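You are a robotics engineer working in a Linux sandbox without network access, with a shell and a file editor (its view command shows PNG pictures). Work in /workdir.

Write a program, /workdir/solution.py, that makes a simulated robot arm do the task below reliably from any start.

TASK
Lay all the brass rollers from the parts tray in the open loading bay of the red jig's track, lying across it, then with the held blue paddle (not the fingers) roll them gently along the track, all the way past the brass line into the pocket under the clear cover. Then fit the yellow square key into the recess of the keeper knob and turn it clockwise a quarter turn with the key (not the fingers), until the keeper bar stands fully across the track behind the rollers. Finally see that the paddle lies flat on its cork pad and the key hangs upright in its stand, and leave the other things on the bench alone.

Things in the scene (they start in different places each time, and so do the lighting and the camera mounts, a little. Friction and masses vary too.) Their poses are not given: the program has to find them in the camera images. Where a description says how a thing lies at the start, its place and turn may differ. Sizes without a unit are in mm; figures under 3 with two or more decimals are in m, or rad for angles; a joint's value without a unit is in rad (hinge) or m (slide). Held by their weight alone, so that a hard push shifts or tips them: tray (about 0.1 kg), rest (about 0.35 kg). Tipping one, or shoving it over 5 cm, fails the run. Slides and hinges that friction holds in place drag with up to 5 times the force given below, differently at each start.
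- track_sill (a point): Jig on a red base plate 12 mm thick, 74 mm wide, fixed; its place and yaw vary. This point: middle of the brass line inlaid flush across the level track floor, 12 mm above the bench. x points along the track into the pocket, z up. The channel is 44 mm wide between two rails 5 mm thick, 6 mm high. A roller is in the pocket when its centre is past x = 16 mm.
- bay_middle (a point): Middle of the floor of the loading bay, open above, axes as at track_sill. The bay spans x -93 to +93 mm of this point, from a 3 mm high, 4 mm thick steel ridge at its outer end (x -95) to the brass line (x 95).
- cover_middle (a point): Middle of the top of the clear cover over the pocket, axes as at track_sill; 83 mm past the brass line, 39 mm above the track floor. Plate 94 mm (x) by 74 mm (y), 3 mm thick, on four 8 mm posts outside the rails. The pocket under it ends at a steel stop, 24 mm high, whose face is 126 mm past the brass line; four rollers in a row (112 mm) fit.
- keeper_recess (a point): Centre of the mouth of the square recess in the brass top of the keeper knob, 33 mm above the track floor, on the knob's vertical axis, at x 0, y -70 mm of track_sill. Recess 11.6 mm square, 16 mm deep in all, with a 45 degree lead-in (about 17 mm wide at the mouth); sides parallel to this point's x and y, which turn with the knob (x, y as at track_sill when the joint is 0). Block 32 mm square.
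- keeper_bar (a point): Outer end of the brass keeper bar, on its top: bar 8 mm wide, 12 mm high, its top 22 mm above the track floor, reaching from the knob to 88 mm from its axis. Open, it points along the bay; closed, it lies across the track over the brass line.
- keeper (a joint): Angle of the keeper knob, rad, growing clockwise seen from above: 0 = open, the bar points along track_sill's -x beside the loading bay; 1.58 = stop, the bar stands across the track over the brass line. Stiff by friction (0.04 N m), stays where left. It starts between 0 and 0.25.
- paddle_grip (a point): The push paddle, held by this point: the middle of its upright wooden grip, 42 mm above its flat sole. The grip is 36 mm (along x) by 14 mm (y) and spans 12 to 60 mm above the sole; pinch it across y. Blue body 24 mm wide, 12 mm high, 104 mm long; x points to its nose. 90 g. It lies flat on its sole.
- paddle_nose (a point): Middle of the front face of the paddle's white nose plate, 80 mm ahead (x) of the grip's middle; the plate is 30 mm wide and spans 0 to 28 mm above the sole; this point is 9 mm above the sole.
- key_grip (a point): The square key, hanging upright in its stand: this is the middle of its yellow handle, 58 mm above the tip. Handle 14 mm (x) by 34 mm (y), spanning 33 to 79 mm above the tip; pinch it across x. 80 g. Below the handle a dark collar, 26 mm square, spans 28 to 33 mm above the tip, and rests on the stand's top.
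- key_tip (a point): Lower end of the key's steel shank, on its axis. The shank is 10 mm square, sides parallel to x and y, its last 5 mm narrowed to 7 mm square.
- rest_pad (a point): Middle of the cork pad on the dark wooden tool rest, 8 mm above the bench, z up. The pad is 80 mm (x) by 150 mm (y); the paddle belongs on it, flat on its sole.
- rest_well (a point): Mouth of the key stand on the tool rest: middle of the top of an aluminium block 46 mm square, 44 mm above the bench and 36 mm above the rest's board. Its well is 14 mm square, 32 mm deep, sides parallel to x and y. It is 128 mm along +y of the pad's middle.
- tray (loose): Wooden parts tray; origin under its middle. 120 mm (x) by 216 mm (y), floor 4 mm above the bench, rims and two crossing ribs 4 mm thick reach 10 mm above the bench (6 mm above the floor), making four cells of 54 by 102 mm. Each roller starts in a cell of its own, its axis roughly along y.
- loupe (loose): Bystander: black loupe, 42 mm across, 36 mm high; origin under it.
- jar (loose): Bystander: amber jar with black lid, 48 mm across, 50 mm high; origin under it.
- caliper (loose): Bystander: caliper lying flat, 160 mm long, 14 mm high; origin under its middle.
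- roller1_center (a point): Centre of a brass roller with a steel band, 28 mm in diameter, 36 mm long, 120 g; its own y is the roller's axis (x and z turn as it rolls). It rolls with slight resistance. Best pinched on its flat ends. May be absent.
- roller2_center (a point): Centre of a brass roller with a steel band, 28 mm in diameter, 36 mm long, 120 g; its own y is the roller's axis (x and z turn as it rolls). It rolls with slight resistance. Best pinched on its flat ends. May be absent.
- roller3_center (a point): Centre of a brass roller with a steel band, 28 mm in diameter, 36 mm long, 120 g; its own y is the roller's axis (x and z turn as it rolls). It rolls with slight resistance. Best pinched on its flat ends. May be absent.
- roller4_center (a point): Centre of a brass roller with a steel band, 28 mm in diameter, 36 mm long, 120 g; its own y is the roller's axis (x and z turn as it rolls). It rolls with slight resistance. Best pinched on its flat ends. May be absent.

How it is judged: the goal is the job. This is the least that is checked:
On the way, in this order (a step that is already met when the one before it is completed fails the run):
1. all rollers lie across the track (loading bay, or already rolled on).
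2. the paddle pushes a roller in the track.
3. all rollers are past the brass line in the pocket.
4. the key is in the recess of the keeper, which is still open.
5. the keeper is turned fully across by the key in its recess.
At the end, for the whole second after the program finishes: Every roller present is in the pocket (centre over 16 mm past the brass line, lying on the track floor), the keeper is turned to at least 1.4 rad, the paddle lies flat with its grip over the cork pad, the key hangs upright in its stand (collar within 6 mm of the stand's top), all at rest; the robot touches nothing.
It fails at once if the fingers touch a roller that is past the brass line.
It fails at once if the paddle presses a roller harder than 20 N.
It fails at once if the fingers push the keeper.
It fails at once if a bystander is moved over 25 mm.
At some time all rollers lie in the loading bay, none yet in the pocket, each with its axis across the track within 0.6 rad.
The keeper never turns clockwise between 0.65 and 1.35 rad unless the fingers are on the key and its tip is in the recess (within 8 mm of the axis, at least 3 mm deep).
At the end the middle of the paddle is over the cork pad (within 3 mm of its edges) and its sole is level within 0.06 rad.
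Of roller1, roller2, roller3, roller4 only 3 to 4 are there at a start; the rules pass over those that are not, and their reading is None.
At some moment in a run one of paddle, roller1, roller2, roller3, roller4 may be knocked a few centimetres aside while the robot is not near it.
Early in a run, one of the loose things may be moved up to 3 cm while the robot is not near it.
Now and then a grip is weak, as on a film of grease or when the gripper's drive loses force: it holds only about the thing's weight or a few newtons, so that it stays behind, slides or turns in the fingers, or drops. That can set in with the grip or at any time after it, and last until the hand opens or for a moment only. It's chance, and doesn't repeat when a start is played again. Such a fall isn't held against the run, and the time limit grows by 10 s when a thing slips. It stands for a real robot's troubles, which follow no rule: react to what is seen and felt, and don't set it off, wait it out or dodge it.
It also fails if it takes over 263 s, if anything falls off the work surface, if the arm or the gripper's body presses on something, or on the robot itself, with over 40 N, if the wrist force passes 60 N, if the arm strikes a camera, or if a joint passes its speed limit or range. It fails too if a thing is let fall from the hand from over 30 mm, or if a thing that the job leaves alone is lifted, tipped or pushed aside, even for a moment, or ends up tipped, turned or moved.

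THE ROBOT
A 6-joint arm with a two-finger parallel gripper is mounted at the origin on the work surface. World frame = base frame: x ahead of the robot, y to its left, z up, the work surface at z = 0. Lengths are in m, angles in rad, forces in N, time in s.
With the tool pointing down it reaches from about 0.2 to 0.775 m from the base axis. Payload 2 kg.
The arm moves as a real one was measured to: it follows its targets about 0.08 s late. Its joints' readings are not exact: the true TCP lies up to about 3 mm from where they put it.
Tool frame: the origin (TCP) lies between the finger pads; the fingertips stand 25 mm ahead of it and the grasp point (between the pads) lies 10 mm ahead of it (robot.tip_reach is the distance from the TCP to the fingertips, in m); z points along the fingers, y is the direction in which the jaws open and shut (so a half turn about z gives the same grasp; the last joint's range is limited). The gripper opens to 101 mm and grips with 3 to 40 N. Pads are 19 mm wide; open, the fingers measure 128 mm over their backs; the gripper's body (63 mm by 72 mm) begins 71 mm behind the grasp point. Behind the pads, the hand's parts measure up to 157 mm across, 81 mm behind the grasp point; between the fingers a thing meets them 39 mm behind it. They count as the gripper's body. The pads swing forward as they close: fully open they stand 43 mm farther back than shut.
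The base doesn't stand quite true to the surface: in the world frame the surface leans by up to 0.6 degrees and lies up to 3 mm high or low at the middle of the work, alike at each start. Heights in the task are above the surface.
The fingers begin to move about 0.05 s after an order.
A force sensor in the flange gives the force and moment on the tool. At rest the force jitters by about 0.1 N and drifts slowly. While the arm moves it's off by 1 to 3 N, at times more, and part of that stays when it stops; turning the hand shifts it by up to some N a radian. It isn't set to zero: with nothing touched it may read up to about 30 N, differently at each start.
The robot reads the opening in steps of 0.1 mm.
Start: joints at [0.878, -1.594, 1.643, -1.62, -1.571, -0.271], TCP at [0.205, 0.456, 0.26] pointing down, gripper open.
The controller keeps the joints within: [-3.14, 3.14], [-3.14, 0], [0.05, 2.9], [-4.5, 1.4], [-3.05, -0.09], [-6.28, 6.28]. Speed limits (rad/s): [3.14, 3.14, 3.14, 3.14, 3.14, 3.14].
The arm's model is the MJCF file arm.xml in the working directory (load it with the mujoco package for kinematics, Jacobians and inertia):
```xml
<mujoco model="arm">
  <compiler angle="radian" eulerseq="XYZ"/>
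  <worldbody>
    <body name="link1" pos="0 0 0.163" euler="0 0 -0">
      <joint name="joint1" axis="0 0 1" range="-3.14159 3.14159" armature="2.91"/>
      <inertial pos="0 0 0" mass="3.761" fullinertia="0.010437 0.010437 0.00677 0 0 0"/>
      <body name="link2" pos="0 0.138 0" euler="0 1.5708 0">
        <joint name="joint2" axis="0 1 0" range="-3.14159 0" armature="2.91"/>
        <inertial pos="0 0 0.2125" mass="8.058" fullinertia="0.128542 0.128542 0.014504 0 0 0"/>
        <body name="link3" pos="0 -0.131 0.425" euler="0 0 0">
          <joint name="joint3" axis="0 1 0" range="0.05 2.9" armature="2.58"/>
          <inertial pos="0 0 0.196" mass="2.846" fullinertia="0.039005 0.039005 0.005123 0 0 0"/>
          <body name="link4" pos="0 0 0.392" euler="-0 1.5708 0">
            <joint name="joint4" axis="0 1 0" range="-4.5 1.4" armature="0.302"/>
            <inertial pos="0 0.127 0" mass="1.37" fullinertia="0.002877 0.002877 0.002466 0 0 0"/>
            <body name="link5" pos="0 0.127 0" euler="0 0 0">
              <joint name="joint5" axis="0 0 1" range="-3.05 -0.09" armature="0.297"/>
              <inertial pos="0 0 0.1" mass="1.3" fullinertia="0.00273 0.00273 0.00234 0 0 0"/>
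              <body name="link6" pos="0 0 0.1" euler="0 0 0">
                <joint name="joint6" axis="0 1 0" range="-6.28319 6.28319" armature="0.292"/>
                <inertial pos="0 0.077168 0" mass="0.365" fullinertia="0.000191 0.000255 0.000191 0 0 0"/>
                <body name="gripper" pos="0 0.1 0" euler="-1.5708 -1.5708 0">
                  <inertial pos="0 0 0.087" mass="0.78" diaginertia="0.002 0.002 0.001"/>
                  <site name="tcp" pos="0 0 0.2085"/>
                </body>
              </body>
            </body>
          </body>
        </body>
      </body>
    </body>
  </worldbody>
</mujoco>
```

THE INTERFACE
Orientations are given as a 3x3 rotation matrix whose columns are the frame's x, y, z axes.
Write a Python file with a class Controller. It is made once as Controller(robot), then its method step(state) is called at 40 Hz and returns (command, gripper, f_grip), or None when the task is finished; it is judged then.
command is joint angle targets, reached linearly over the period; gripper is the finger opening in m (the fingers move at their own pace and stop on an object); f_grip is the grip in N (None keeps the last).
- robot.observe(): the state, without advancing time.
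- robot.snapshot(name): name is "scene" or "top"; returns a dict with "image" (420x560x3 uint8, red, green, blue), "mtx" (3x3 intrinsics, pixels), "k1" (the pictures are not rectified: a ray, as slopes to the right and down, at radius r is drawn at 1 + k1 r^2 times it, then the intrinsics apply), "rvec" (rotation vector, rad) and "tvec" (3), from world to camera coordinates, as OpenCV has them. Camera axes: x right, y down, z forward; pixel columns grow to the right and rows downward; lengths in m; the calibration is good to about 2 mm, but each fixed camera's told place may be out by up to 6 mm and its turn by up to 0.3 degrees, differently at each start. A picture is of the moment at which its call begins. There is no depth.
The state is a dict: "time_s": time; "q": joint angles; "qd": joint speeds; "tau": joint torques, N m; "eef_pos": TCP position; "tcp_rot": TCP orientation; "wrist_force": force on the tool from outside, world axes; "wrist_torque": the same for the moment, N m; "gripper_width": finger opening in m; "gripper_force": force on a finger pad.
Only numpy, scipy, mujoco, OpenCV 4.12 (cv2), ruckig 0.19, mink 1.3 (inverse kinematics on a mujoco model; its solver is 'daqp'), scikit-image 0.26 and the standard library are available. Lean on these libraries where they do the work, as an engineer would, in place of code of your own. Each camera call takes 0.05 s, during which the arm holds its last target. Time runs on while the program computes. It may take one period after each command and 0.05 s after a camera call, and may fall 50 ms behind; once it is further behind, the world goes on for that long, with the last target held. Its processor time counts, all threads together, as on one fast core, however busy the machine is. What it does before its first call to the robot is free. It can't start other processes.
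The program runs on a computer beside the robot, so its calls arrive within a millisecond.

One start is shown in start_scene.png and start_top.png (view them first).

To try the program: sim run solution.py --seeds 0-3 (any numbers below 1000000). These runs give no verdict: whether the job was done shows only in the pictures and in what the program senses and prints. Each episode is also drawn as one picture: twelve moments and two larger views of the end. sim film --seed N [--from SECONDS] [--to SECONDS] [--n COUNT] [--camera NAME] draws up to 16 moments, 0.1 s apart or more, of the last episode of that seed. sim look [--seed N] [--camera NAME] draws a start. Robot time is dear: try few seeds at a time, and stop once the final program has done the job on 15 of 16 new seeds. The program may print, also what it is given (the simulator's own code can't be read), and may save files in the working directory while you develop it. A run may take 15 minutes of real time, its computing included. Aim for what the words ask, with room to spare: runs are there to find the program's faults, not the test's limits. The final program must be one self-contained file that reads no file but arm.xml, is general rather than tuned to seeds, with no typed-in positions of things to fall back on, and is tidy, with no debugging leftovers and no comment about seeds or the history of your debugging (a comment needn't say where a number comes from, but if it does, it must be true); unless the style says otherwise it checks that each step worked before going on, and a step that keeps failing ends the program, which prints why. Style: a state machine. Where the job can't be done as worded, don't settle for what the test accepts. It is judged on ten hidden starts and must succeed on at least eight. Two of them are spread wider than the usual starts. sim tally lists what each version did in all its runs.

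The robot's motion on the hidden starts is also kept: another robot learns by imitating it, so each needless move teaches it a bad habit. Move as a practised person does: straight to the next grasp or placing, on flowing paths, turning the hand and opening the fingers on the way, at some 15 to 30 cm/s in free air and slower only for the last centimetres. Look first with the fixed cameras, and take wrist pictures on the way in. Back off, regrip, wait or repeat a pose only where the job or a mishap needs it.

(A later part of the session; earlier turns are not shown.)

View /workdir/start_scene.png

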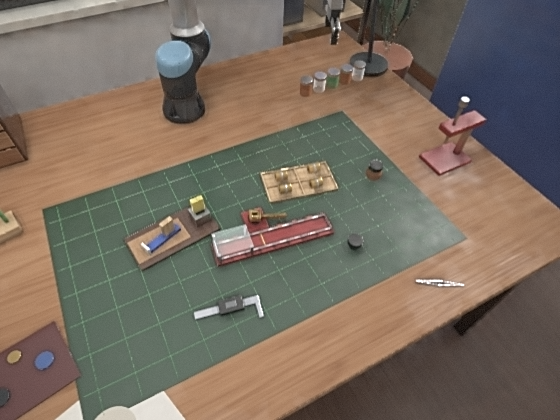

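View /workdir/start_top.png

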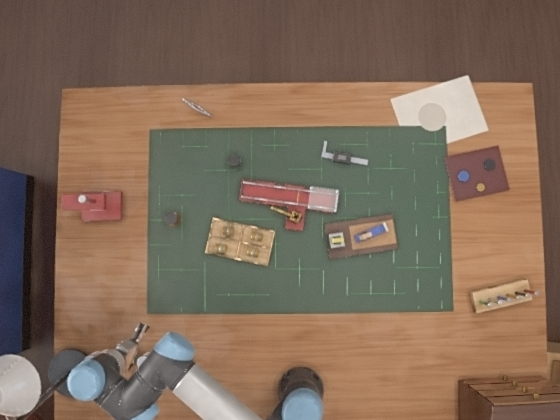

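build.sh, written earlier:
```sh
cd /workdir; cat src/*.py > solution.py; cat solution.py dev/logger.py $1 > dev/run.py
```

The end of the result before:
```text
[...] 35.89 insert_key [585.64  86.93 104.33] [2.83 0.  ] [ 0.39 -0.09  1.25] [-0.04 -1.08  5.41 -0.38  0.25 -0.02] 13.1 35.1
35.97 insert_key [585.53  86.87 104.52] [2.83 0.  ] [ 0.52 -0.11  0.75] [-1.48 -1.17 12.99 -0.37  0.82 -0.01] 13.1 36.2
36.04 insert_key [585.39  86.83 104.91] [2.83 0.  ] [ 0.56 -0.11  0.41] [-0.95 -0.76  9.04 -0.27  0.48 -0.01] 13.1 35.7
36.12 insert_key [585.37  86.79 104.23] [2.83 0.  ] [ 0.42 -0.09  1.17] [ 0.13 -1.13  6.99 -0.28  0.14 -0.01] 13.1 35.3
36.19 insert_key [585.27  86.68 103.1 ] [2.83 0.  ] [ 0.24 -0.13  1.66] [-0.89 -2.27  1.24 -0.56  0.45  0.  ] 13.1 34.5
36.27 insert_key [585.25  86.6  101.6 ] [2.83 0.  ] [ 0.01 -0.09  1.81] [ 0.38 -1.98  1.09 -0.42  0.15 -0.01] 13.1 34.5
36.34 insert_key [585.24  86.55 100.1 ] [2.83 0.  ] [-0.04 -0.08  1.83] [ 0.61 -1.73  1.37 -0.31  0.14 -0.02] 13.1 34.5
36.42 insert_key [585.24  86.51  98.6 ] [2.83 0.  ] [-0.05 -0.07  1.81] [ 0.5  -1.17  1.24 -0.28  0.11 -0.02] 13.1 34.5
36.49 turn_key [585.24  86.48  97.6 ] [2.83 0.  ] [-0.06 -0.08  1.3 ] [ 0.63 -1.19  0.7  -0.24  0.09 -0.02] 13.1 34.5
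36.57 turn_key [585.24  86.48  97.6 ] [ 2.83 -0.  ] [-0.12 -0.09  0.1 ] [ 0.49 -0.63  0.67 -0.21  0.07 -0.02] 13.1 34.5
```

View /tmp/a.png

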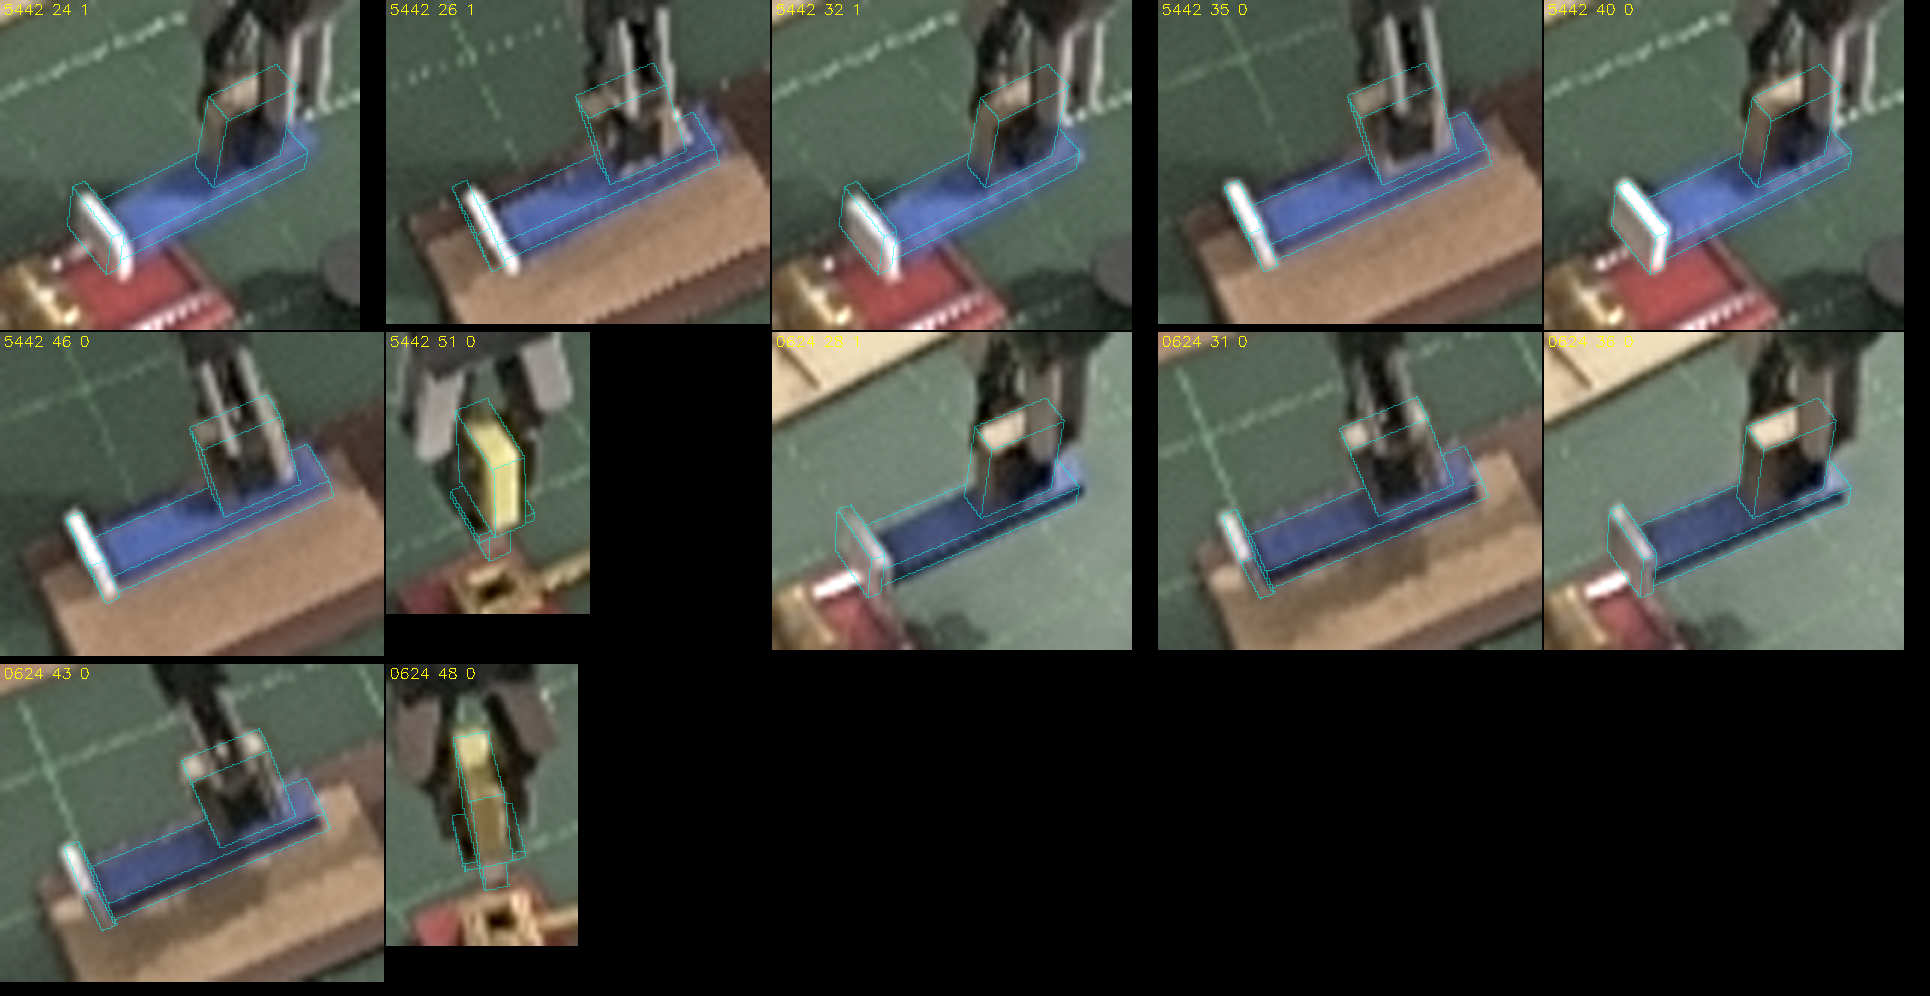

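```bash
cd /workdir && dev/py - <<'E'
from sub import *
sub(C,"""            force = self.force_on_key(zero)
            side =""","""            force = self.force_on_key(zero)
            if force[2] > 5 and self.target[2] < floor + 0.003:
                self.target = self.actual()
                break
            side =""")
E
cat > dev/cap2.py <<'E'
import pickle,time
class Controller:
    def __init__(s,r): s.r=r
    def step(s,st):
        shots={n:s.r.snapshot(n) for n in('top','scene')}
        pickle.dump(dict(shots=shots,q=st['q'],w=st['gripper_width']),open('data/first_%d.pkl'%time.time_ns(),'wb'))
E
sim run dev/cap2.py --seeds 100-115 | grep -c ran;sim run dev/cap2.py --seeds 116-131 | grep -c ran; ls data/first_* | wc -l
cat > dev/t17.py <<'E'
from util2 import *
ims=[];P=[]
for k,f in enumerate(sorted(glob.glob('data/first_*'))):
    L=load(f);S=Scene(ARM);S.update(L['shots'],L['q'],L['w'])
    try: S.discover()
    except Failure as e: print(k,'FAIL',e);continue
    top=S.views['top'];sc=[S.templates[n].find(top)[0] for n in S.templates]
    reach = np.abs(apply(S.tray, TRAY.corners) - S.tray[:3, 3]).max(0)[:2]
    points, image, scores = S.pattern.scores(top, np.r_[S.tray[:2, 3], 0.022], reach)
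    allowed = np.all(np.abs(apply(inverse(S.tray), points)[..., :2]) < (0.05, 0.098), axis=-1);scores *= allowed * 10 / np.median(image[..., 0][allowed]);pk=[]
    for _ in range(5):
        _, i, j = np.unravel_index(scores.argmax(), scores.shape);pk.append(scores.max());scores*=np.linalg.norm(points - points[i, j], axis=-1)>.026
    print(k,S.count,np.array(pk),np.array(sc),'%.2f'%S.keeper,'%.2f'%min(likeness(v,THE_PADDLE,S.paddle) for v in S.views.values()),'%.2f'%min(likeness(v,THE_KEY,S.key) for v in S.views.values()),S.blocked_behind_bay(-.172-.11))
    P.append([[*T[:2,3],heading(T)] for T in (S.jig,S.rest,S.tray)])
    im=overlay(top.camera,L['shots']['top']['image'],[(PLAIN_ROLLER,r.T) for r in S.loose]+[(KEEPER,S.knob()),(PADDLE,S.paddle),(SEATED_KEY,S.key)],2,25);cv2.putText(im,str(k),(3,14),0,.5,(255,255,0));ims.append(im)
P=np.array(P);P[:,1:,1]=abs(P[:,1:,1]);print(P.min(0),P.max(0));sheet(ims,5,'/tmp/a.png')
E
dev/py dev/t17.py
```

View /tmp/a.png

```text
16
16
32
0 3 [3.63 3.43 3.26 1.38 1.37] [0.73 0.67 0.77] 0.15 0.89 0.84 False
1 3 [4.32 4.26 4.15 1.11 1.07] [0.8  0.75 0.84] 0.11 0.85 0.84 False
2 4 [3.46 3.35 3.08 3.06 1.25] [0.8  0.63 0.77] 0.07 0.86 0.86 False
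3 4 [3.04 2.98 2.92 2.73 1.49] [0.75 0.71 0.84] 0.23 0.83 0.86 False
4 3 [3.94 3.89 3.24 1.34 1.33] [0.74 0.72 0.77] 0.01 0.89 0.90 False
5 3 [4.4  4.35 4.26 1.14 1.02] [0.82 0.71 0.83] 0.07 0.80 0.84 False
6 4 [4.51 4.38 4.25 4.03 1.59] [0.71 0.66 0.75] 0.04 0.88 0.84 False
7 4 [4.42 4.32 4.19 4.01 1.23] [0.82 0.66 0.78] 0.07 0.88 0.88 False
8 4 [4.69 4.61 4.6  4.53 1.63] [0.77 0.73 0.78] 0.03 0.85 0.84 False
9 3 [4.29 4.15 4.04 1.15 0.97] [0.76 0.69 0.77] 0.01 0.87 0.90 False
10 4 [4.66 4.37 3.94 3.88 1.49] [0.83 0.68 0.82] 0.19 0.88 0.88 False
11 4 [2.95 2.9  2.86 2.68 1.27] [0.76 0.7  0.84] 0.20 0.86 0.80 False
12 3 [3.93 3.46 3.41 1.33 1.23] [0.72 0.69 0.73] 0.00 0.90 0.89 False
13 3 [3.48 3.29 3.24 1.59 1.25] [0.78 0.75 0.76] 0.23 0.84 0.90 False
14 3 [3.36 3.26 3.1  1.18 1.14] [0.79 0.73 0.84] 0.09 0.86 0.90 False
15 3 [4.41 4.34 3.85 1.69 1.55] [0.73 0.67 0.79] 0.18 0.88 0.89 False
16 3 [3.64 3.07 2.73 1.28 1.25] [0.77 0.7  0.78] 0.06 0.90 0.89 False
17 3 [4.37 4.23 4.11 1.28 1.15] [0.78 0.66 0.8 ] 0.19 0.83 0.91 False
18 3 [4.23 3.61 3.33 1.16 1.09] [0.74 0.65 0.8 ] 0.15 0.88 0.89 False
19 3 [4.28 3.94 3.66 1.41 1.18] [0.73 0.67 0.82] 0.16 0.88 0.86 False
20 4 [3.43 3.19 3.17 2.95 1.2 ] [0.75 0.75 0.77] 0.14 0.87 0.90 False
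21 3 [3.89 3.84 3.45 1.15 1.07] [0.69 0.74 0.75] 0.01 0.86 0.88 False
22 3 [3.59 3.59 3.55 1.21 1.13] [0.76 0.76 0.81] 0.06 0.88 0.81 False
23 4 [3.97 3.56 3.5  3.22 1.44] [0.7  0.7  0.78] 0.13 0.90 0.88 False
24 3 [4.41 4.29 4.04 1.26 1.19] [0.71 0.63 0.77] 0.21 0.90 0.90 False
25 3 [4.01 3.81 3.8  1.57 1.12] [0.82 0.64 0.79] 0.05 0.85 0.80 False
26 3 [4.18 4.02 3.77 1.22 1.21] [0.71 0.66 0.78] 0.09 0.88 0.86 False
27 3 [5.13 4.83 3.68 1.5  1.36] [0.75 0.7  0.75] 0.11 0.90 0.86 False
28 4 [3.86 3.74 3.58 3.54 1.41] [0.82 0.66 0.81] 0.04 0.83 0.81 False
29 4 [4.29 4.15 4.03 3.85 1.52] [0.78 0.68 0.82] 0.04 0.81 0.91 False
30 4 [4.31 3.75 3.62 3.37 1.73] [0.78 0.72 0.79] 0.03 0.88 0.84 False
31 4 [4.31 4.18 3.96 3.67 1.39] [0.74 0.75 0.8 ] 0.07 0.87 0.92 False
[[ 0.6  -0.07 -1.72]
 [ 0.43  0.09 -0.14]
 [ 0.42  0.11 -3.14]] [[ 0.72  0.05 -1.43]
 [ 0.54  0.29  0.14]
 [ 0.53  0.26  3.14]]
```

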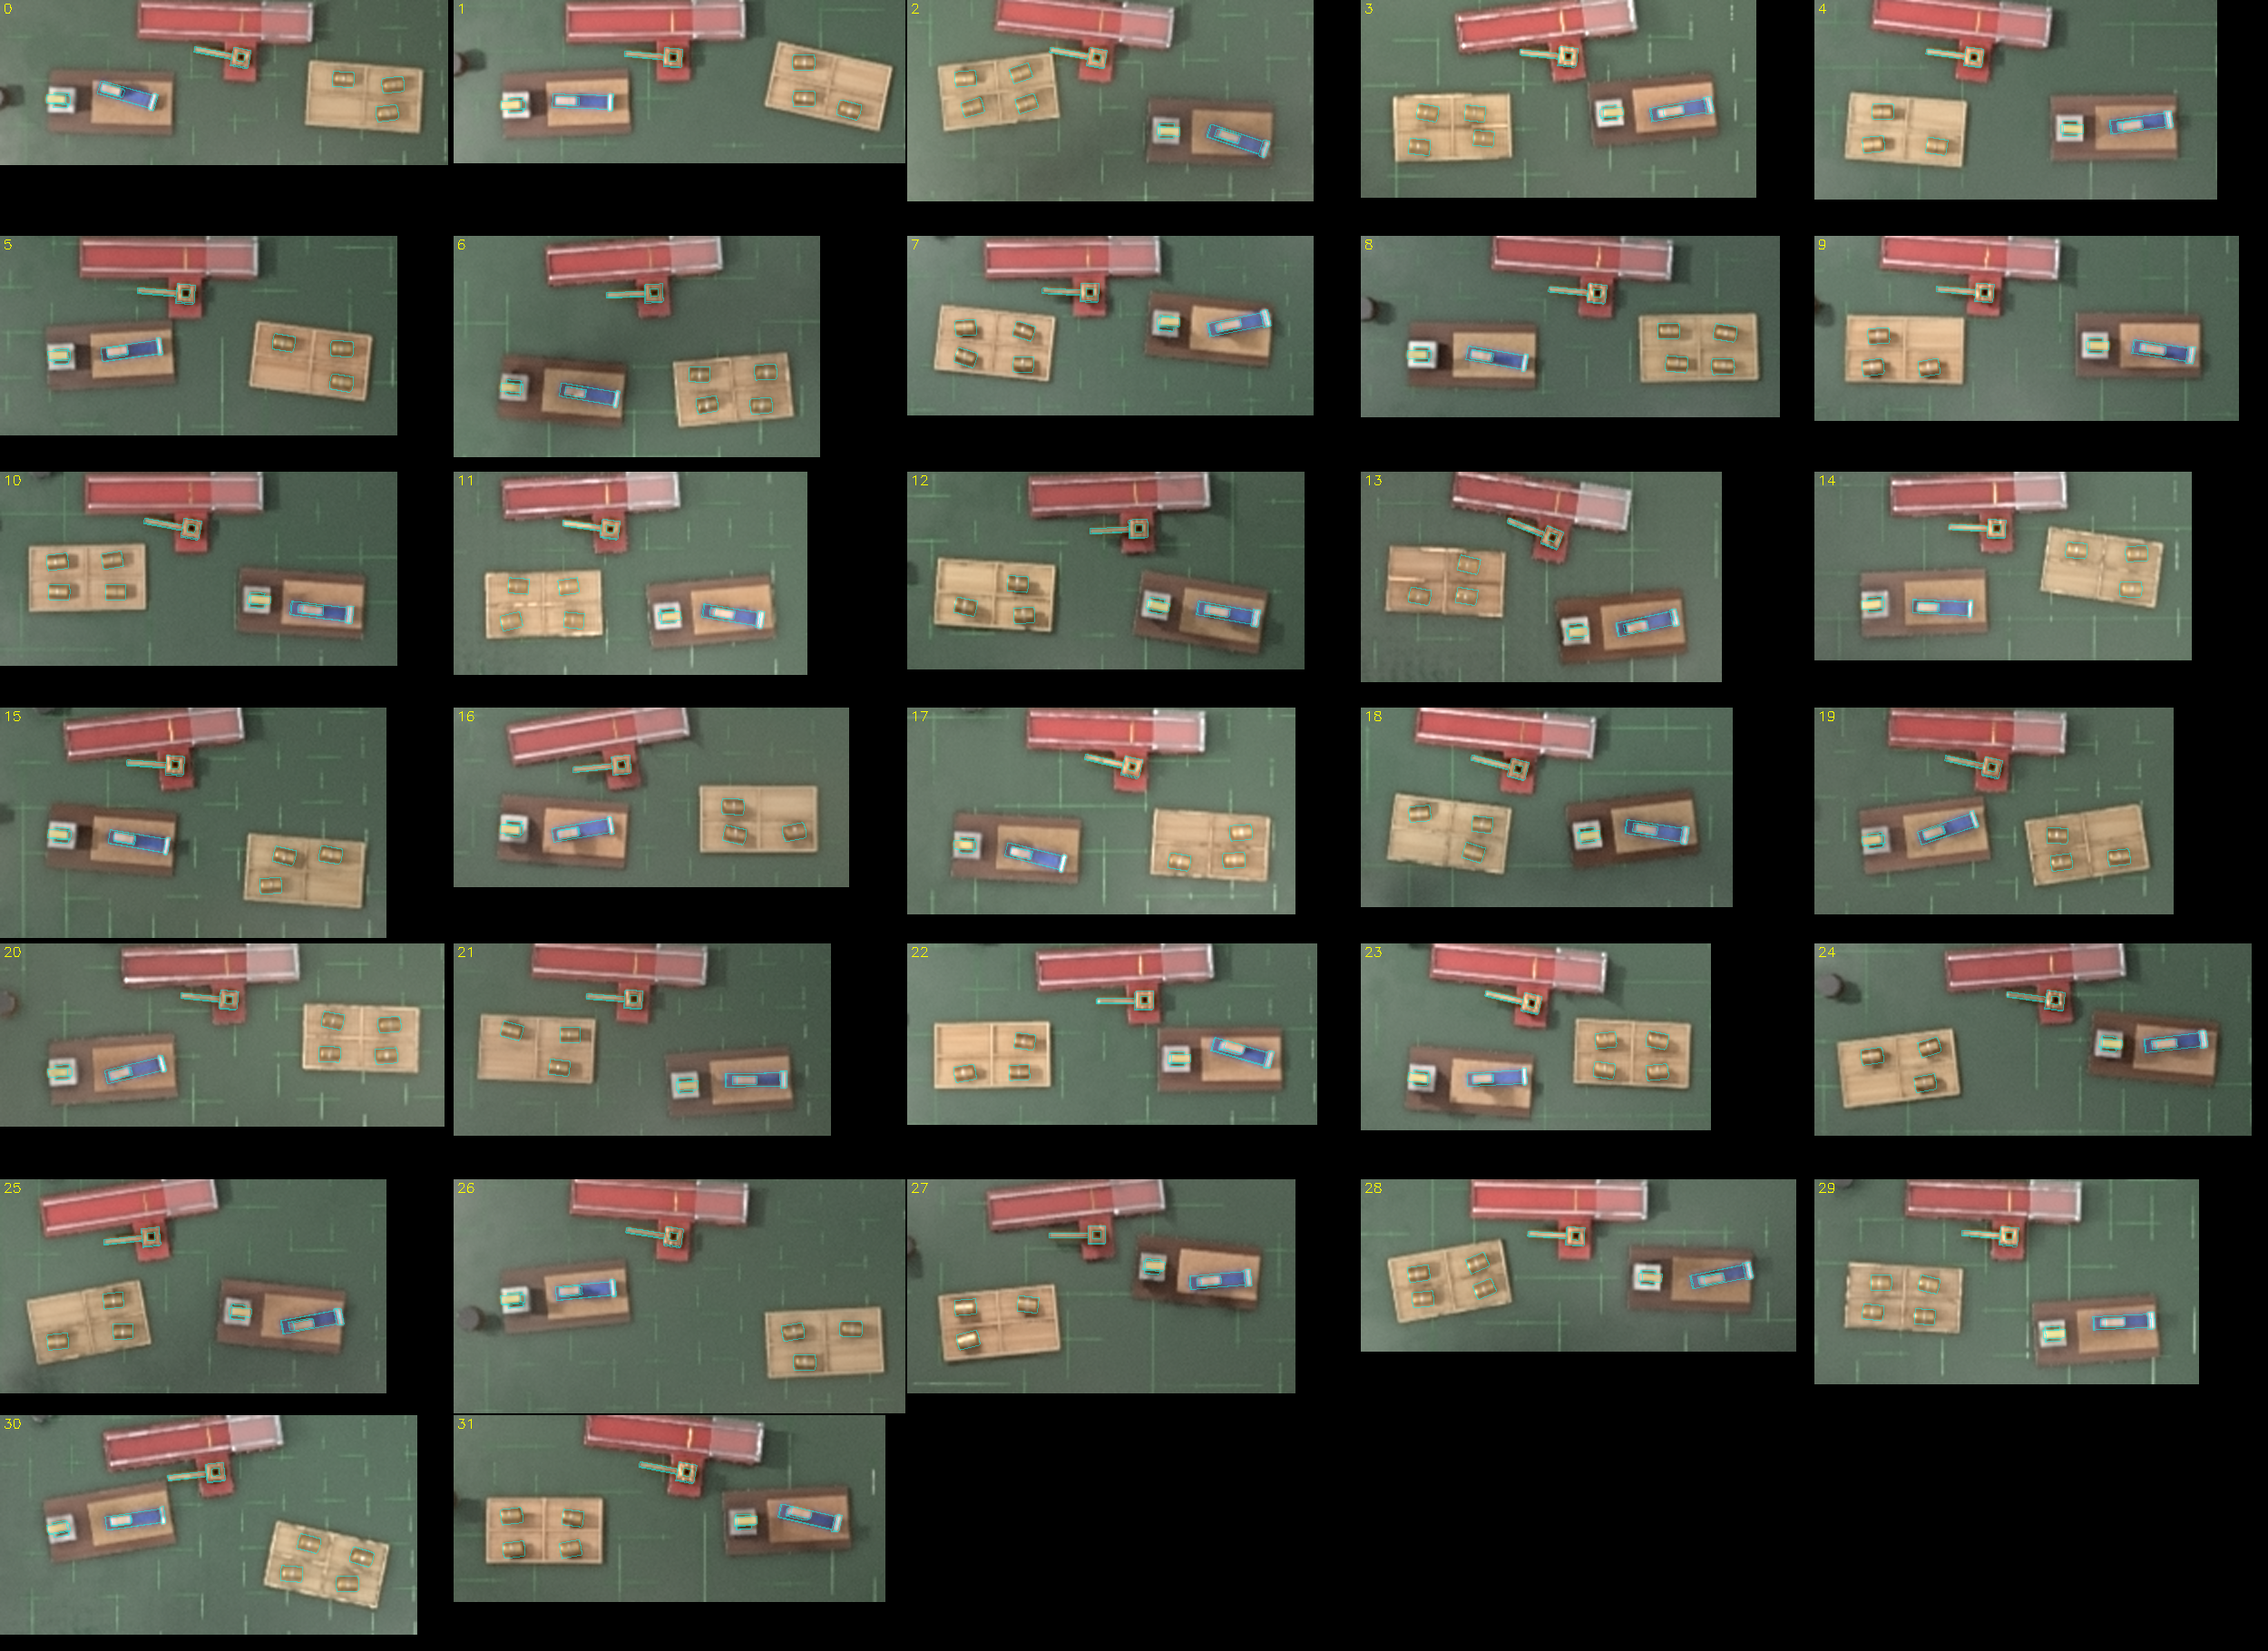

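```bash
cd /workdir && dev/py - <<'E'
from sub import *
sub(C,"""        if not scene.read_track():
            self.wanted = (scene.jig, A_ROLLER)
            return self.survey
        state = self.choose()
        return None if state == self.final_check else state
""","""        before = scene.track
        if not scene.read_track():
            self.wanted = (scene.jig, A_ROLLER)
            return self.survey
        state = self.choose()
        if state != self.final_check:
            return state
        if any(apart(T, U) > 0.003 for T, U in zip(before, scene.track)):
            self.say("a roller is still rolling")
            yield from self.wait(0.7)
            return self.final_check
        return None
""","scene.count - 0.002, 0.033)","scene.count - 0.0035, 0.033)")
E
sh dev/build.sh; awk 'length>120{print FILENAME": "FNR": "length}' src/*; python -m pyflakes solution.py 2>/dev/null; python - <<'E'
import re,collections
s=open('/workdir/solution.py').read()
c=collections.Counter(re.findall(r'[A-Za-z_]\w+',s))
names=set(re.findall(r'def (\w+)',s))|set(re.findall(r'\b([A-Z][A-Z_]{2,})\b',s))|set(re.findall(r'self\.(\w+)',s))
print([n for n in names if c[n]<2])
E
sed -n '/^class Controller/,$p' solution.py
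```

```text
src/1_base.py: 195: 125
src/1_base.py: 232: 122
src/2_scene.py: 235: 123
src/2_scene.py: 359: 123
src/3_ctrl.py: 302: 121
['MORPH_OPEN', 'q', 'INTER_LINEAR', 'T', 'BORDER_REPLICATE', 'MORPH_CLOSE', 'LUT']
class Controller:
    """The state machine. A state is a generator that yields once for each period and returns the next state."""

    MOST_MISHAPS, MOST_VISITS = 4, 16  # for any one state: mishaps in a row, and visits in all

    def __init__(self, robot):
        self.robot, self.arm = robot, Arm()
        self.scene = Scene(self.arm)
        self.script = self.run()
        self.state = self.q = self.target = self.force = self.usual_force = self.width = None
        self.opening, self.grip_force = 0.1, 20
        self.held = None        # the Grasp in use
        self.in_hand = None     # the held thing's pose in the hand
        self.lift_off = 0.0     # how far the hand must rise before it may move sideways
        self.back_off = []      # points to pass before it rises
        self.wanted = None      # the pose near which to look for something, and its kind
        self.interrupted = None  # the state that had the last mishap
        self.failed_grasps = []

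    def step(self, state):
        self.state = state
        self.force, self.width = np.asarray(state["wrist_force"]), state["gripper_width"]
        if self.q is None:
            self.q, self.usual_force = np.array(state["q"]), self.force
            self.target = hand_values(self.arm.hand(self.q), 0)
        self.usual_force = self.usual_force + 0.1 * (self.force - self.usual_force)
        try:
            next(self.script)
            q = self.arm.solve(self.q, hand_pose(self.target))
            if q is None or np.abs(q - self.q).max() > 2.9 * DT:
                raise Failure("the arm can't follow the path")
        except StopIteration:
            return None
        except Failure as failure:
            self.say(f"stopped: {failure}")
            return None
        self.q = q
        return q, self.opening, self.grip_force

    def run(self):
        visits, mishaps, state = Counter(), Counter(), self.first_look
        while state:
            name = state.__name__
            visits[name] += 1
            if visits[name] > self.MOST_VISITS:
                raise Failure(f"{name} doesn't get the job any further")
            try:
                state = yield from state()
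                mishaps[name] = 0
            except Mishap as mishap:
                self.say(f"{name}: {mishap}")
                mishaps[name] += 1
                if mishaps[name] > self.MOST_MISHAPS:
                    raise Failure(f"{name} keeps failing: {mishap}") from None
                self.interrupted = state
                state = self.regrip if isinstance(mishap, WeakGrip) else self.recover
        self.say(f"done: {self.scene.count} rollers are in the pocket, the keeper is closed and the tools are back")

    def say(self, text):
        print(f"[{self.state['time_s']:6.1f} s] {text}")

    # -- sensing

    def look(self):
        shots = {name: self.robot.snapshot(name) for name in ("top", "scene")}
        state = self.robot.observe()
        self.scene.update(shots, state["q"], state["gripper_width"])

    def actual(self):
        return hand_values(self.arm.hand(self.state["q"]), self.target[3])

    def wrench(self):
        return np.r_[self.force, self.state["wrist_torque"]]

    def zero_wrench(self):
        """Holds still for a moment and returns the mean force and moment."""
        readings = []
        for _ in range(3):
            yield
            readings.append(self.wrench())
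        return np.mean(readings, axis=0)

    def force_on_key(self, zero):
        """The force on the key's tip. Its level part is worked out from the moments, which are steadier."""
        wrench = self.wrench() - zero
        hand = hand_pose(self.target)
        x, y, z = apply(hand @ self.in_hand, (0, 0, -0.055)) - apply(hand, (0, 0, 0.25))
        return np.array([(wrench[4] + x * wrench[2]) / z, (y * wrench[2] - wrench[3]) / z, wrench[2]])

    def check_held(self):
        if not self.held:
            return
        grasp = self.held
        if self.width < grasp.width - 0.004:
            self.opening, self.held = grasp.opening, None
            raise Mishap(f"the {grasp.kind.name} slipped out of the fingers")
        in_place = np.all(np.abs(self.target - grasp.hand)[:4] < (0.002, 0.002, 0.025, 0.05))
        if in_place and self.state["gripper_force"] < 0.5 * grasp.kind.force:
            raise WeakGrip(f"the grip on the {grasp.kind.name} gave way")

    # -- moving

    def joints_for(self, h):
        """The joint angles at which a move to these hand values would end, or None if they are out of reach
        or fold the wrist up against the shoulder."""
        swing = np.arctan2(h[1], h[0]) - np.arctan2(self.target[1], self.target[0])
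        q = self.arm.solve(self.q + (swing, 0, 0, 0, 0, swing - h[3] + self.target[3]), hand_pose(h))
        return q if q is not None and q[2] < 2.55 else None

    def wait(self, seconds):
        for _ in range(round(seconds / DT)):
            yield

    def move(self, points, speeds, opening=None, open_from=0, touch=8.0):
        """Follows a path. Returns False if it was cut short because the hand met something.
        touch is the force that counts as that on slow legs."""
        start_force, pace = self.force, np.zeros(5)
        for h, leg in timed_path([self.target, *points], speeds):
            try:
                self.check_held()
            except Mishap:
                for share in (0.75, 0.5, 0.25):
                    self.target = self.target + share * pace
                    yield
                raise
            limit = touch if speeds[leg] < BRISK else 14.0
            sudden, gradual = np.linalg.norm(self.force - (self.usual_force, start_force), axis=1)
            if sudden > limit or gradual > max(limit, 22):
                self.target = self.actual() - pace
                yield from self.wait(0.15)
                return False
            if opening is not None and leg >= open_from:
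                self.opening = opening
            self.target, pace = h, h - self.target
            yield
        yield from self.wait(0.05)
        return True

    def hang(self, h):
        """The fingertips and the corners of the held thing, from the TCP, with the hand turned as in h."""
        points = [(x, y, -tip_reach(0.014)) for x in (-0.01, 0.01) for y in (-0.03, 0, 0.03)]
        if self.held:
            points = np.vstack([points, apply(self.in_hand, self.held.kind.shape.corners)])
        return apply(hand_pose(np.r_[0, 0, 0, h[3:]]), points)

    def travel(self, goal, straight=0.0, slow=0.0, speed=CAREFUL, opening=None):
        """Rises, crosses over everything in between and comes down on the goal: the last stretch straight, the very
        last slowly. Returns False if the hand met something on its way straight down."""
        if self.joints_for(goal) is None:
            raise Failure("the place is out of reach")
        first, out, self.back_off, self.lift_off = self.back_off, self.lift_off, [], 0.0
        start = first[-1] if first else self.target
        swept = np.vstack([self.hang(h) + np.r_[h[:2], 0] for h in np.linspace(start, goal, 12)])
        level = self.scene.height_near(swept) + 0.02 - swept[:, 2].min()
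        level = max(level, goal[2] + straight + 0.012)
        if start[2] > level + 0.03 and not out:
            route = [raised(goal, level + 0.03 - goal[2])]
        else:
            level = max(level, start[2] + out + 0.012)
            route = [raised(start, out), raised(start, level - start[2]), raised(goal, level - goal[2])]
        points = [*first, *route, raised(goal, straight), raised(goal, slow), goal]
        speeds = [0.06] * len(first) + [BRISK, CRUISE, CRUISE][-len(route):] + [CRUISE, BRISK, speed]
        if (yield from self.move(points, speeds, opening, len(first) + (len(route) > 1))):
            return True
        if np.linalg.norm((self.target - goal)[:2]) > 0.003 or self.target[2] > goal[2] + straight:
            raise Mishap("the hand met something on its way")
        return False

    # -- holding

    def ways_to_pinch(self, kind, T):
        """Grasps of the thing at T, the most ordinary first. A fallen tool is taken with the hand leaning halfway
        over, so that it can be stood up with the hand leaning the other way."""
        up = np.array([0, 0, 1.0])

        def pinch(U, axis, back, proper, point=(0, 0, 0), width=None, makeshift=False):
            width, point = width or kind.widths[axis], apply(U, point)
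            yaw = self.target[3] + wrap(heading(U, axis) - np.pi / 2 - self.target[3], np.pi)
            yaw -= np.pi * np.sign(yaw) * (abs(yaw) > 3.6)
            pitch = np.arctan2(back[0] * np.cos(yaw) + back[1] * np.sin(yaw), back[2])
            back = hand_pose(np.r_[0, 0, 0, yaw, pitch])[:3, 2]
            above_floor = point[2] - self.scene.floor_at(point) - 0.003 - 0.0095 * abs(np.sin(pitch))
            depth = min(kind.depth, above_floor / back[2])
            for shallower in (0, 0.004):
                h = np.r_[point + back * (tip_reach(width) - depth + shallower), yaw, pitch]
                for gap in (0.018, 0.010) if kind is A_ROLLER else (0.026, 0.014):
                    yield Grasp(kind, U, h, width, width + gap, proper, makeshift=makeshift)

        if kind is not A_ROLLER:
            axis = kind.axis if abs(T[2, kind.axis]) < 0.7 else 1 - kind.axis
            upright = axis == kind.axis and T[2, 2] > UPRIGHT
            yield from pinch(T, axis, T[:3, 2] + (0 if upright else up), upright)
            for point, axis, width in (((0, 0, 0), axis, None), *kind.holds):
                if abs(T[2, axis]) < 0.5:
                    yield from pinch(T, axis, up, False, point, width, makeshift=True)
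        elif abs(T[2, 1]) > 0.7:
            for yaw in np.arange(8) * np.pi / 4:
                standing = pose(*T[:3, 3], yaw) @ rigid((np.pi / 2, 0, 0))
                yield from pinch(standing, 0, standing[:3, 2] + up, False)
        else:
            for lean in (0, 0.45, -0.45):
                yield from pinch(T @ rigid((0, lean, 0)), 1, up + np.tan(lean) * T[:3, 0], True)
            yield from pinch(T, 0, up, False)

    def plan_grasp(self, kind, T):
        """The most ordinary way to pinch the thing at T that leaves the hand room, or else the least cramped."""
        options = []
        for grasp in self.ways_to_pinch(kind, T):
            is_new = all(np.linalg.norm((grasp.hand - h) * METRIC) > 0.012 for h in self.failed_grasps)
            if is_new and self.joints_for(grasp.hand) is not None:
                points = apply(hand_pose(grasp.hand), np.vstack([hand_points(grasp.opening), hand_points(grasp.width)]))
                room = self.scene.clearance(points, T)
                if room > 0.002:
                    grasp.roomy = grasp.proper and not options
                    return grasp
                options.append((room, grasp))
        room, grasp = max(options, key=lambda option: option[0], default=(-1, None))
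        if room < -0.004:
            raise Failure(f"the fingers can't get at the {kind.name}")
        return grasp

    def rise_over(self, grasp):
        """How far the hand must rise from the grasp for the fingertips to clear the thing."""
        top = apply(grasp.T, grasp.kind.shape.corners)[:, 2].max()
        return top + 0.003 - apply(hand_pose(grasp.hand), hand_points(grasp.width))[:, 2].min()

    def carrying(self, poses, yaw=None):
        """Hand values that bring the held thing to one of these poses, with the hand's yaw as near as may be to this."""
        yaw = self.target[3] if yaw is None else yaw
        options = sorted((hand_values(T @ inverse(self.in_hand), yaw) for T in poses), key=lambda h: abs(h[3] - yaw))
        options += [h - (0, 0, 0, 2 * np.pi * np.sign(h[3]), 0) for h in options]
        return next((h for h in options if self.joints_for(h) is not None), options[0])

    def reach_for(self, grasp):
        """Brings the open fingers around the thing, slowly from where they could land on it."""
        slow, speed = (self.rise_over(grasp), 0.05) if grasp.roomy else (self.rise_over(grasp) + 0.02, 0.03)
        offset = np.abs(grasp.hand - self.target)
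        if offset[:3].max() < 0.008 and offset[3:].max() < 0.2:
            path = self.move([grasp.hand], [CAREFUL], grasp.opening)
        elif offset[:2].max() < 0.015 and offset[3:].max() < 0.3 and grasp.roomy and not self.lift_off:
            path = self.move([raised(grasp.hand, slow + 0.005), raised(grasp.hand, slow), grasp.hand],
                             [BRISK, BRISK, speed], grasp.opening)
        else:
            path = self.travel(grasp.hand, slow, slow, speed, grasp.opening)
        if not (yield from path):
            if not grasp.roomy:
                self.failed_grasps.append(grasp.hand)
            raise Mishap(f"the fingers met something beside the {grasp.kind.name}")

    def close_on(self, grasp):
        """Closes the fingers, and looks at the track meanwhile. In a tight spot they first close softly while the
        hand gives way."""
        zero, before = self.force, None
        self.opening, self.grip_force = 0.0, grasp.kind.force if grasp.roomy else 6
        yield from self.wait(0.125)
        self.look()
        self.scene.read_track()
        for _ in range(40):
            yield
            push = deadband(self.force - zero, 2.5) * (not grasp.roomy)
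            self.target = self.target + np.r_[np.clip(0.003 * push, -0.015, 0.015), 0, 0] * DT
            if before is not None and abs(self.width - before) < 0.0002 and not push.any():
                break
            before = self.width
        if not grasp.roomy and abs(self.width - grasp.width) < 0.006:
            self.grip_force = grasp.kind.force
            yield from self.wait(0.3)
        self.lift_off = self.rise_over(grasp)
        if abs(self.width - grasp.width) > 0.003:
            self.opening = grasp.opening
            raise Mishap(f"the fingers closed to {self.width / MM:.0f} mm, not on the {grasp.kind.name}")
        self.in_hand = inverse(hand_pose(grasp.hand)) @ grasp.T
        self.held, self.scene.lifted, grasp.hand = grasp, grasp.kind, self.target
        self.lift_off = 0.031 if grasp.kind is THE_KEY else 0.012

    def let_go(self, gap):
        """Opens the fingers by gap, and looks at the bench meanwhile. Returns the thing's pose."""
        T, kind = hand_pose(self.target) @ self.in_hand, self.held.kind
        self.lift_off = self.rise_over(Grasp(kind, T, self.target, self.held.width, 0, True))
        self.opening, self.held = self.held.width + gap, None
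        self.scene.put(kind, T)
        yield from self.wait(0.125)
        self.look()
        yield
        return T

    def check_grip(self):
        """Looks at the held tool and takes note if it has slid or swung."""
< truncated lines 295-368 >
...p.hand, self.rise_over(grasp) + 0.04), opening=grasp.opening)
        self.look()
        scene.calibrate()
        if kind is not A_ROLLER:
            return self.choose() if scene.locate(kind) else self.survey
        scene.read_loose()
        state = self.choose()
        return self.survey if state == self.approach else state

    def pick_roller(self):
        scene, T = self.scene, self.next_roller()
        grasp = self.plan_grasp(A_ROLLER, T)
        yield from self.reach_for(grasp)
        scene.loose = [roller for roller in scene.loose if roller.T is not T]
        yield from self.close_on(grasp)
        scene.track = [U for U in scene.track if apart(scene.jig @ U, T) > 0.01]
        if len(scene.cap_sightings) < 6:
            scene.calibrate()
        return self.lay_roller if grasp.proper else self.set_aside

    def lay_roller(self):
        scene = self.scene
        slot = pose(scene.free_slot(), 0, RADIUS)
        goal = self.carrying(turns(scene.jig @ slot @ pose(z=0.0003), 2))
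        landed = not (yield from self.travel(goal, 0.028, 0.018, 0.04))
        if landed:
            self.say(f"the roller touched down {(self.target - goal)[2] / MM:.0f} mm early")
        yield from self.let_go(0.010)
        scene.track.append(slot)
        scene.calibrate()
        scene.read_loose()
        return self.choose()

    def find(self, kind):
        """Whether the tool's pose is known: from the last pictures, or because the fingers have only just let it go."""
        self.scene.follow_rest()
        T = getattr(self.scene, kind.name)
        self.wanted = (T, kind)
        return self.scene.locate(kind) or (self.lift_off and apart(hand_pose(self.target), T) < 0.015)

    def pick_paddle(self):
        scene = self.scene
        if not self.find(THE_PADDLE):
            return self.survey if scene.lifted is THE_PADDLE else self.approach
        grasp = self.plan_grasp(THE_PADDLE, scene.paddle.copy())
        grasp.proper &= scene.lies_level(scene.paddle)
        yield from self.reach_for(grasp)
        yield from self.close_on(grasp)
        if grasp.makeshift:
            return self.set_aside
        scene.calibrate()
        if self.unloaded() and scene.paddle_home():
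            yield from self.let_go(0.02)
            return self.choose()
        return self.push if grasp.proper and not self.unloaded() and not scene.pocketed() else self.return_paddle

    def unloaded(self):
        """Whether a roller has yet to be laid properly."""
        return len(self.scene.track) < self.scene.count or bool(self.scene.crooked())

    def push_start(self):
        return min(T[0, 3] for T in self.scene.track) - RADIUS - 0.009

    def push(self):
        """Rolls the row into the pocket, with the paddle's sole just clear of the ridge."""
        scene = self.scene

        def nose_at(x, tilt=0.0):
            return self.carrying([scene.jig @ rigid((0, tilt, 0), (x, 0, 0.0055)) @ pose(-NOSE, 0, SOLE)])

        tilt = 0.4 * scene.blocked_behind_bay(self.push_start() - 0.11)
        start = self.push_start() - 0.02 * np.sin(tilt)
        yield from self.travel(raised(nose_at(start, tilt), 0.045))
        self.check_grip()
        if not self.held.proper:
            return self.return_paddle
        places = scene.track_places("scene")
        if places is not None and len(places):
            start = min(start, places.min() - RADIUS - 0.005)
        end = min(0.126 - 2 * RADIUS * scene.count - 0.0035, 0.033)
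        route = [raised(nose_at(start, tilt), 0.03), raised(nose_at(start, tilt), 0.01), nose_at(start, tilt)]
        if not (yield from self.move(route, [BRISK, 0.1, 0.05])):
            raise Mishap("the paddle came down on something")
        route = [nose_at(max(start, -0.12), 0.7 * tilt), nose_at(max(start, -0.07))] if tilt else []
        route += [nose_at(max(start, end - 0.012)), nose_at(end)]
        yield from self.move(route, [0.07] * (len(route) - 1) + [0.02], touch=5)
        self.back_off = [self.target - np.r_[0.01 * scene.jig[:3, 0], 0, 0]]
        self.lift_off = 0.025
        short = np.linalg.norm(self.target[:3] - route[-1][:3])
        if short > 0.012:
            raise Mishap(f"the paddle was stopped {short / MM:.0f} mm short")
        return self.return_paddle

    def return_paddle(self):
        scene = self.scene

        def on_pad():
            places = [scene.rest @ pose(0, 0, SOLE + 0.0003, yaw) @ pose(-0.025) for yaw in (np.pi / 2, -np.pi / 2)]
            return self.carrying(places)

        yield from self.travel(raised(on_pad(), 0.035))
        self.check_grip()
        if scene.read_track() and self.held.proper and not self.unloaded() and not scene.pocketed():
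            self.say("a roller is not in the pocket")
            return self.push
        goal = on_pad()
        yield from self.move([raised(goal, 0.02), raised(goal, 0.008), goal], [BRISK, 0.1, 0.03], touch=6)
        had_fallen = self.held.T[2, 2] < UPRIGHT
        yield from self.let_go(0.02)
        scene.paddle = pose(*scene.paddle[:2, 3], 0.008 + SOLE, heading(scene.paddle))
        self.wanted = (scene.paddle, THE_PADDLE)
        return self.choose() if scene.read_track() and not had_fallen else self.survey

    def keeper_goal(self):
        return KEEPER_STOP if self.scene.pocketed() else 0.0

    def keeper_turned(self, goal):
        return self.scene.keeper >= KEEPER_SHUT if goal else self.scene.keeper <= KEEPER_OPEN

    def pick_key(self):
        scene = self.scene
        if not self.find(THE_KEY):
            return self.survey if scene.lifted is THE_KEY else self.approach
        well, recess = scene.key_seats()
        in_recess = scene.key_in(recess)
        if in_recess or scene.key_home():
            seat = recess if in_recess else well
            scene.key = seat @ pose(yaw=np.pi / 2 * round((heading(scene.key) - heading(seat)) / (np.pi / 2)))
        grasp = self.plan_grasp(THE_KEY, scene.key.copy())
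        grasp.roomy &= not in_recess
        yield from self.reach_for(grasp)
        yield from self.close_on(grasp)
        if grasp.makeshift:
            return self.set_aside
        if not grasp.proper or self.keeper_turned(self.keeper_goal()):
            return self.return_key
        return self.turn_key if in_recess else self.insert_key

    def insert_key(self):
        scene = self.scene
        # The hand winds back on its way, so that the turn leaves it as it was.
        yaw = self.target[3] + self.keeper_goal() - scene.keeper
        yield from self.travel(raised(self.carrying(turns(scene.knob() @ MOUTH, 4), yaw), 0.03))
        self.check_grip()
        scene.calibrate()
        places = scene.track_places("scene")
        if self.keeper_goal() and places is not None and len(places) and places.min() < 0.012:
            self.say("a roller has come back out of the pocket")
            return self.return_key
        yield from self.feel_in(self.carrying(turns(scene.knob() @ MOUTH, 4)), RECESS_DEPTH - 0.0015, 0.0115)
        return self.turn_key

    def turn_key(self):
        """Turns the key about its own axis, giving way to side forces, and then slowly on against the keeper's stop.
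        The torque reading drifts as the hand turns, so the stop is told by a rise over the drag just before it."""
        scene, goal = self.scene, self.keeper_goal()
        sense, due = np.sign(goal - scene.keeper), abs(goal - scene.keeper) + 0.2  # with the key's play
        zero = yield from self.zero_wrench()
        angle, rate, drag = 0.0, 0.0, 0.0
        while angle < due + 0.22 and self.width < self.held.width + 0.003:
            self.check_held()
            torque = sense * (self.wrench() - zero)[5]
            if torque > (1.0 if angle < due else drag + 0.18):
                break
            if angle < due:
                drag += 0.25 * (torque - drag)
            rate = min(rate + 4 * DT, 1.4, 0.45 + 5 * max(due - angle, 0))
            angle += rate * DT
            side = np.clip(deadband(self.force_on_key(zero)[:2], 1.0) * 0.001, -0.008, 0.008) * DT
            key = nudged(hand_pose(self.target) @ self.in_hand, *side, -sense * rate * DT)
            self.target = hand_values(key @ inverse(self.in_hand), self.target[3])
            yield
        yield from self.move([self.target + (0, 0, 0, 0.22 * sense, 0)], [0.12], touch=20)  # frees the key
        self.look()
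        scene.keeper = goal
        scene.read_keeper([scene.views["scene"]])
        if not self.keeper_turned(goal):
            raise WeakGrip(f"the keeper stopped at {scene.keeper:.2f} rad")
        self.lift_off = RECESS_DEPTH + 0.004
        return self.return_key

    def return_key(self):
        scene = self.scene
        mouth = self.carrying(turns(scene.rest @ WELL @ pose(z=WELL_DEPTH), 4), self.held.hand[3])
        if self.held.proper:
            yield from self.travel(raised(mouth, 0.002), 0.026, 0.026, 0.06)
        else:
            yield from self.travel(raised(mouth, 0.03))
        yield from self.feel_in(mouth, WELL_DEPTH - 0.0005, 0.009)
        yield from self.let_go(0.026)
        well = scene.rest @ WELL
        scene.key = well @ pose(yaw=np.pi / 2 * round((heading(scene.key) - heading(well)) / (np.pi / 2)))
        scene.read_keeper()
        scene.read_track()
        return self.choose()

    def final_check(self):
        """Lifts the hand clear and sees that everything is as it should be."""
        scene = self.scene
        if self.lift_off:
            yield from self.move([raised(self.target, self.lift_off + 0.045)], [BRISK])
            self.lift_off = 0.0
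        self.look()
        scene.read_keeper()
        for kind in (THE_PADDLE, THE_KEY):
            if not scene.locate(kind):
                self.wanted = (getattr(scene, kind.name), kind)
                return self.survey
        before = scene.track
        if not scene.read_track():
            self.wanted = (scene.jig, A_ROLLER)
            return self.survey
        state = self.choose()
        if state != self.final_check:
            return state
        if any(apart(T, U) > 0.003 for T, U in zip(before, scene.track)):
            self.say("a roller is still rolling")
            yield from self.wait(0.7)
            return self.final_check
        return None

    # -- states that put things right

    def regrip(self):
        """Lets the thing down where it is and takes it afresh."""
        grasp, in_recess = self.held, self.interrupted == self.turn_key
        if in_recess:
            grasp.hand, grasp.roomy = self.target, False
            grasp.T = hand_pose(self.target) @ self.in_hand
        self.held = None
        yield from self.move([grasp.hand], [CAREFUL], touch=5)
        self.opening = grasp.width + 0.012
        yield from self.wait(0.3)
        yield from self.move([grasp.hand], [CAREFUL])
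        yield from self.close_on(grasp)
        return self.interrupted

    def recover(self):
        """After a bump, backs off and tries again; after a loss, goes to look for the thing."""
        grasp, self.held, self.back_off = self.held, None, []
        self.target = self.actual()
        yield from self.wait(0.15)
        yield from self.move([raised(self.target, 0.006)], [0.06], touch=np.inf)
        if grasp:
            yield from self.move([raised(self.target, 0.024)], [0.08], touch=20)
            self.held = grasp
            if grasp.kind is not A_ROLLER:
                self.check_grip()
            if self.interrupted == self.push:
                grasp.proper = False
                return self.return_paddle
            return self.interrupted
        kind = {self.pick_paddle: THE_PADDLE, self.pick_key: THE_KEY}.get(self.interrupted, self.scene.lifted)
        self.wanted = (pose(*self.target[:2], 0.02), kind or A_ROLLER)
        self.lift_off = 0.04 if self.target[2] < 0.11 else 0.0
        return self.survey

    def better_place(self, kind, T):
        """Where to put a thing that couldn't be pinched properly: a roller in a free cell of the tray,
        a tool on bare mat."""
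        scene = self.scene
        if kind is A_ROLLER:
            cells = [scene.tray @ pose(x, y, 0.005 + RADIUS) for x in (-0.029, 0.029) for y in (-0.053, 0.053)]
            return max(cells, key=lambda cell: min([apart(cell, roller.T) for roller in scene.loose] + [0.1]))
        corners = apply(T, kind.shape.corners)
        for spot in scene.bare_spots(T[:3, 3]):
            for U in turns(nudged(T, *(spot - T[:3, 3])[:2], dz=-corners[:, 2].min()), 4):
                if not self.plan_grasp(kind, U).makeshift:
                    return U
        raise Failure(f"there is no free place for the {kind.name}")

    def set_aside(self):
        kind = self.held.kind
        place = self.better_place(kind, self.held.T)
        yield from self.travel(self.carrying(turns(place, 2 if kind is A_ROLLER else 1)), 0.03, 0.02, 0.03)
        yield from self.let_go(0.012)
        self.wanted = (place, kind)
        return self.survey

    def vantage(self, point):
        """The nearest place for the hand from which it hides neither the track nor anything around the point."""
        scene = self.scene
        places = [np.r_[x, y, 0.15, self.target[3], 0]
                  for x in np.arange(0.28, 0.7, 0.08) for y in np.arange(-0.4, 0.41, 0.08)]
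        for h in sorted(places, key=lambda h: np.linalg.norm((h - self.target)[:2])):
            q = self.joints_for(h)
            if q is not None:
                top = Sight(scene.cameras["top"], self.arm, q, 0.05)
                if scene.track_shown(top) and top.shows(point, 0.06):
                    if Sight(scene.cameras["scene"], self.arm, q, 0.05).shows(point, 0.06):
                        return h
        return self.aside(np.sign(self.target[1]))

    def aside(self, side):
        return np.r_[0.25, 0.33 * side, 0.2, self.target[3], 0]

    def survey(self):
        """Steps aside, no further than needed, to find what is wanted, and lets it come to rest."""
        scene, (T, kind) = self.scene, self.wanted
        side = np.sign(self.target[1])
        for place in (self.vantage(T[:3, 3]), self.aside(side), self.aside(-side)):
            yield from self.travel(place, opening=0.05)
            self.look()
            found = kind is A_ROLLER or scene.locate(kind)
            scene.read_keeper()
            if not scene.read_track():
                continue
            scene.read_loose(everywhere=True)
            for _ in range(10 if scene.loose else 0):
                yield from self.wait(0.2)
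                self.look()
                if all(scene.sameness(roller) > 0.95 for roller in scene.loose if roller.sure):
                    break
                scene.read_track()
                scene.read_loose(everywhere=True)
            if found and scene.missing() <= 0 and all(roller.sure for roller in scene.loose[:1]):
                return self.choose()
        raise Failure(f"the {A_ROLLER.name if found else kind.name} is nowhere to be seen")
```

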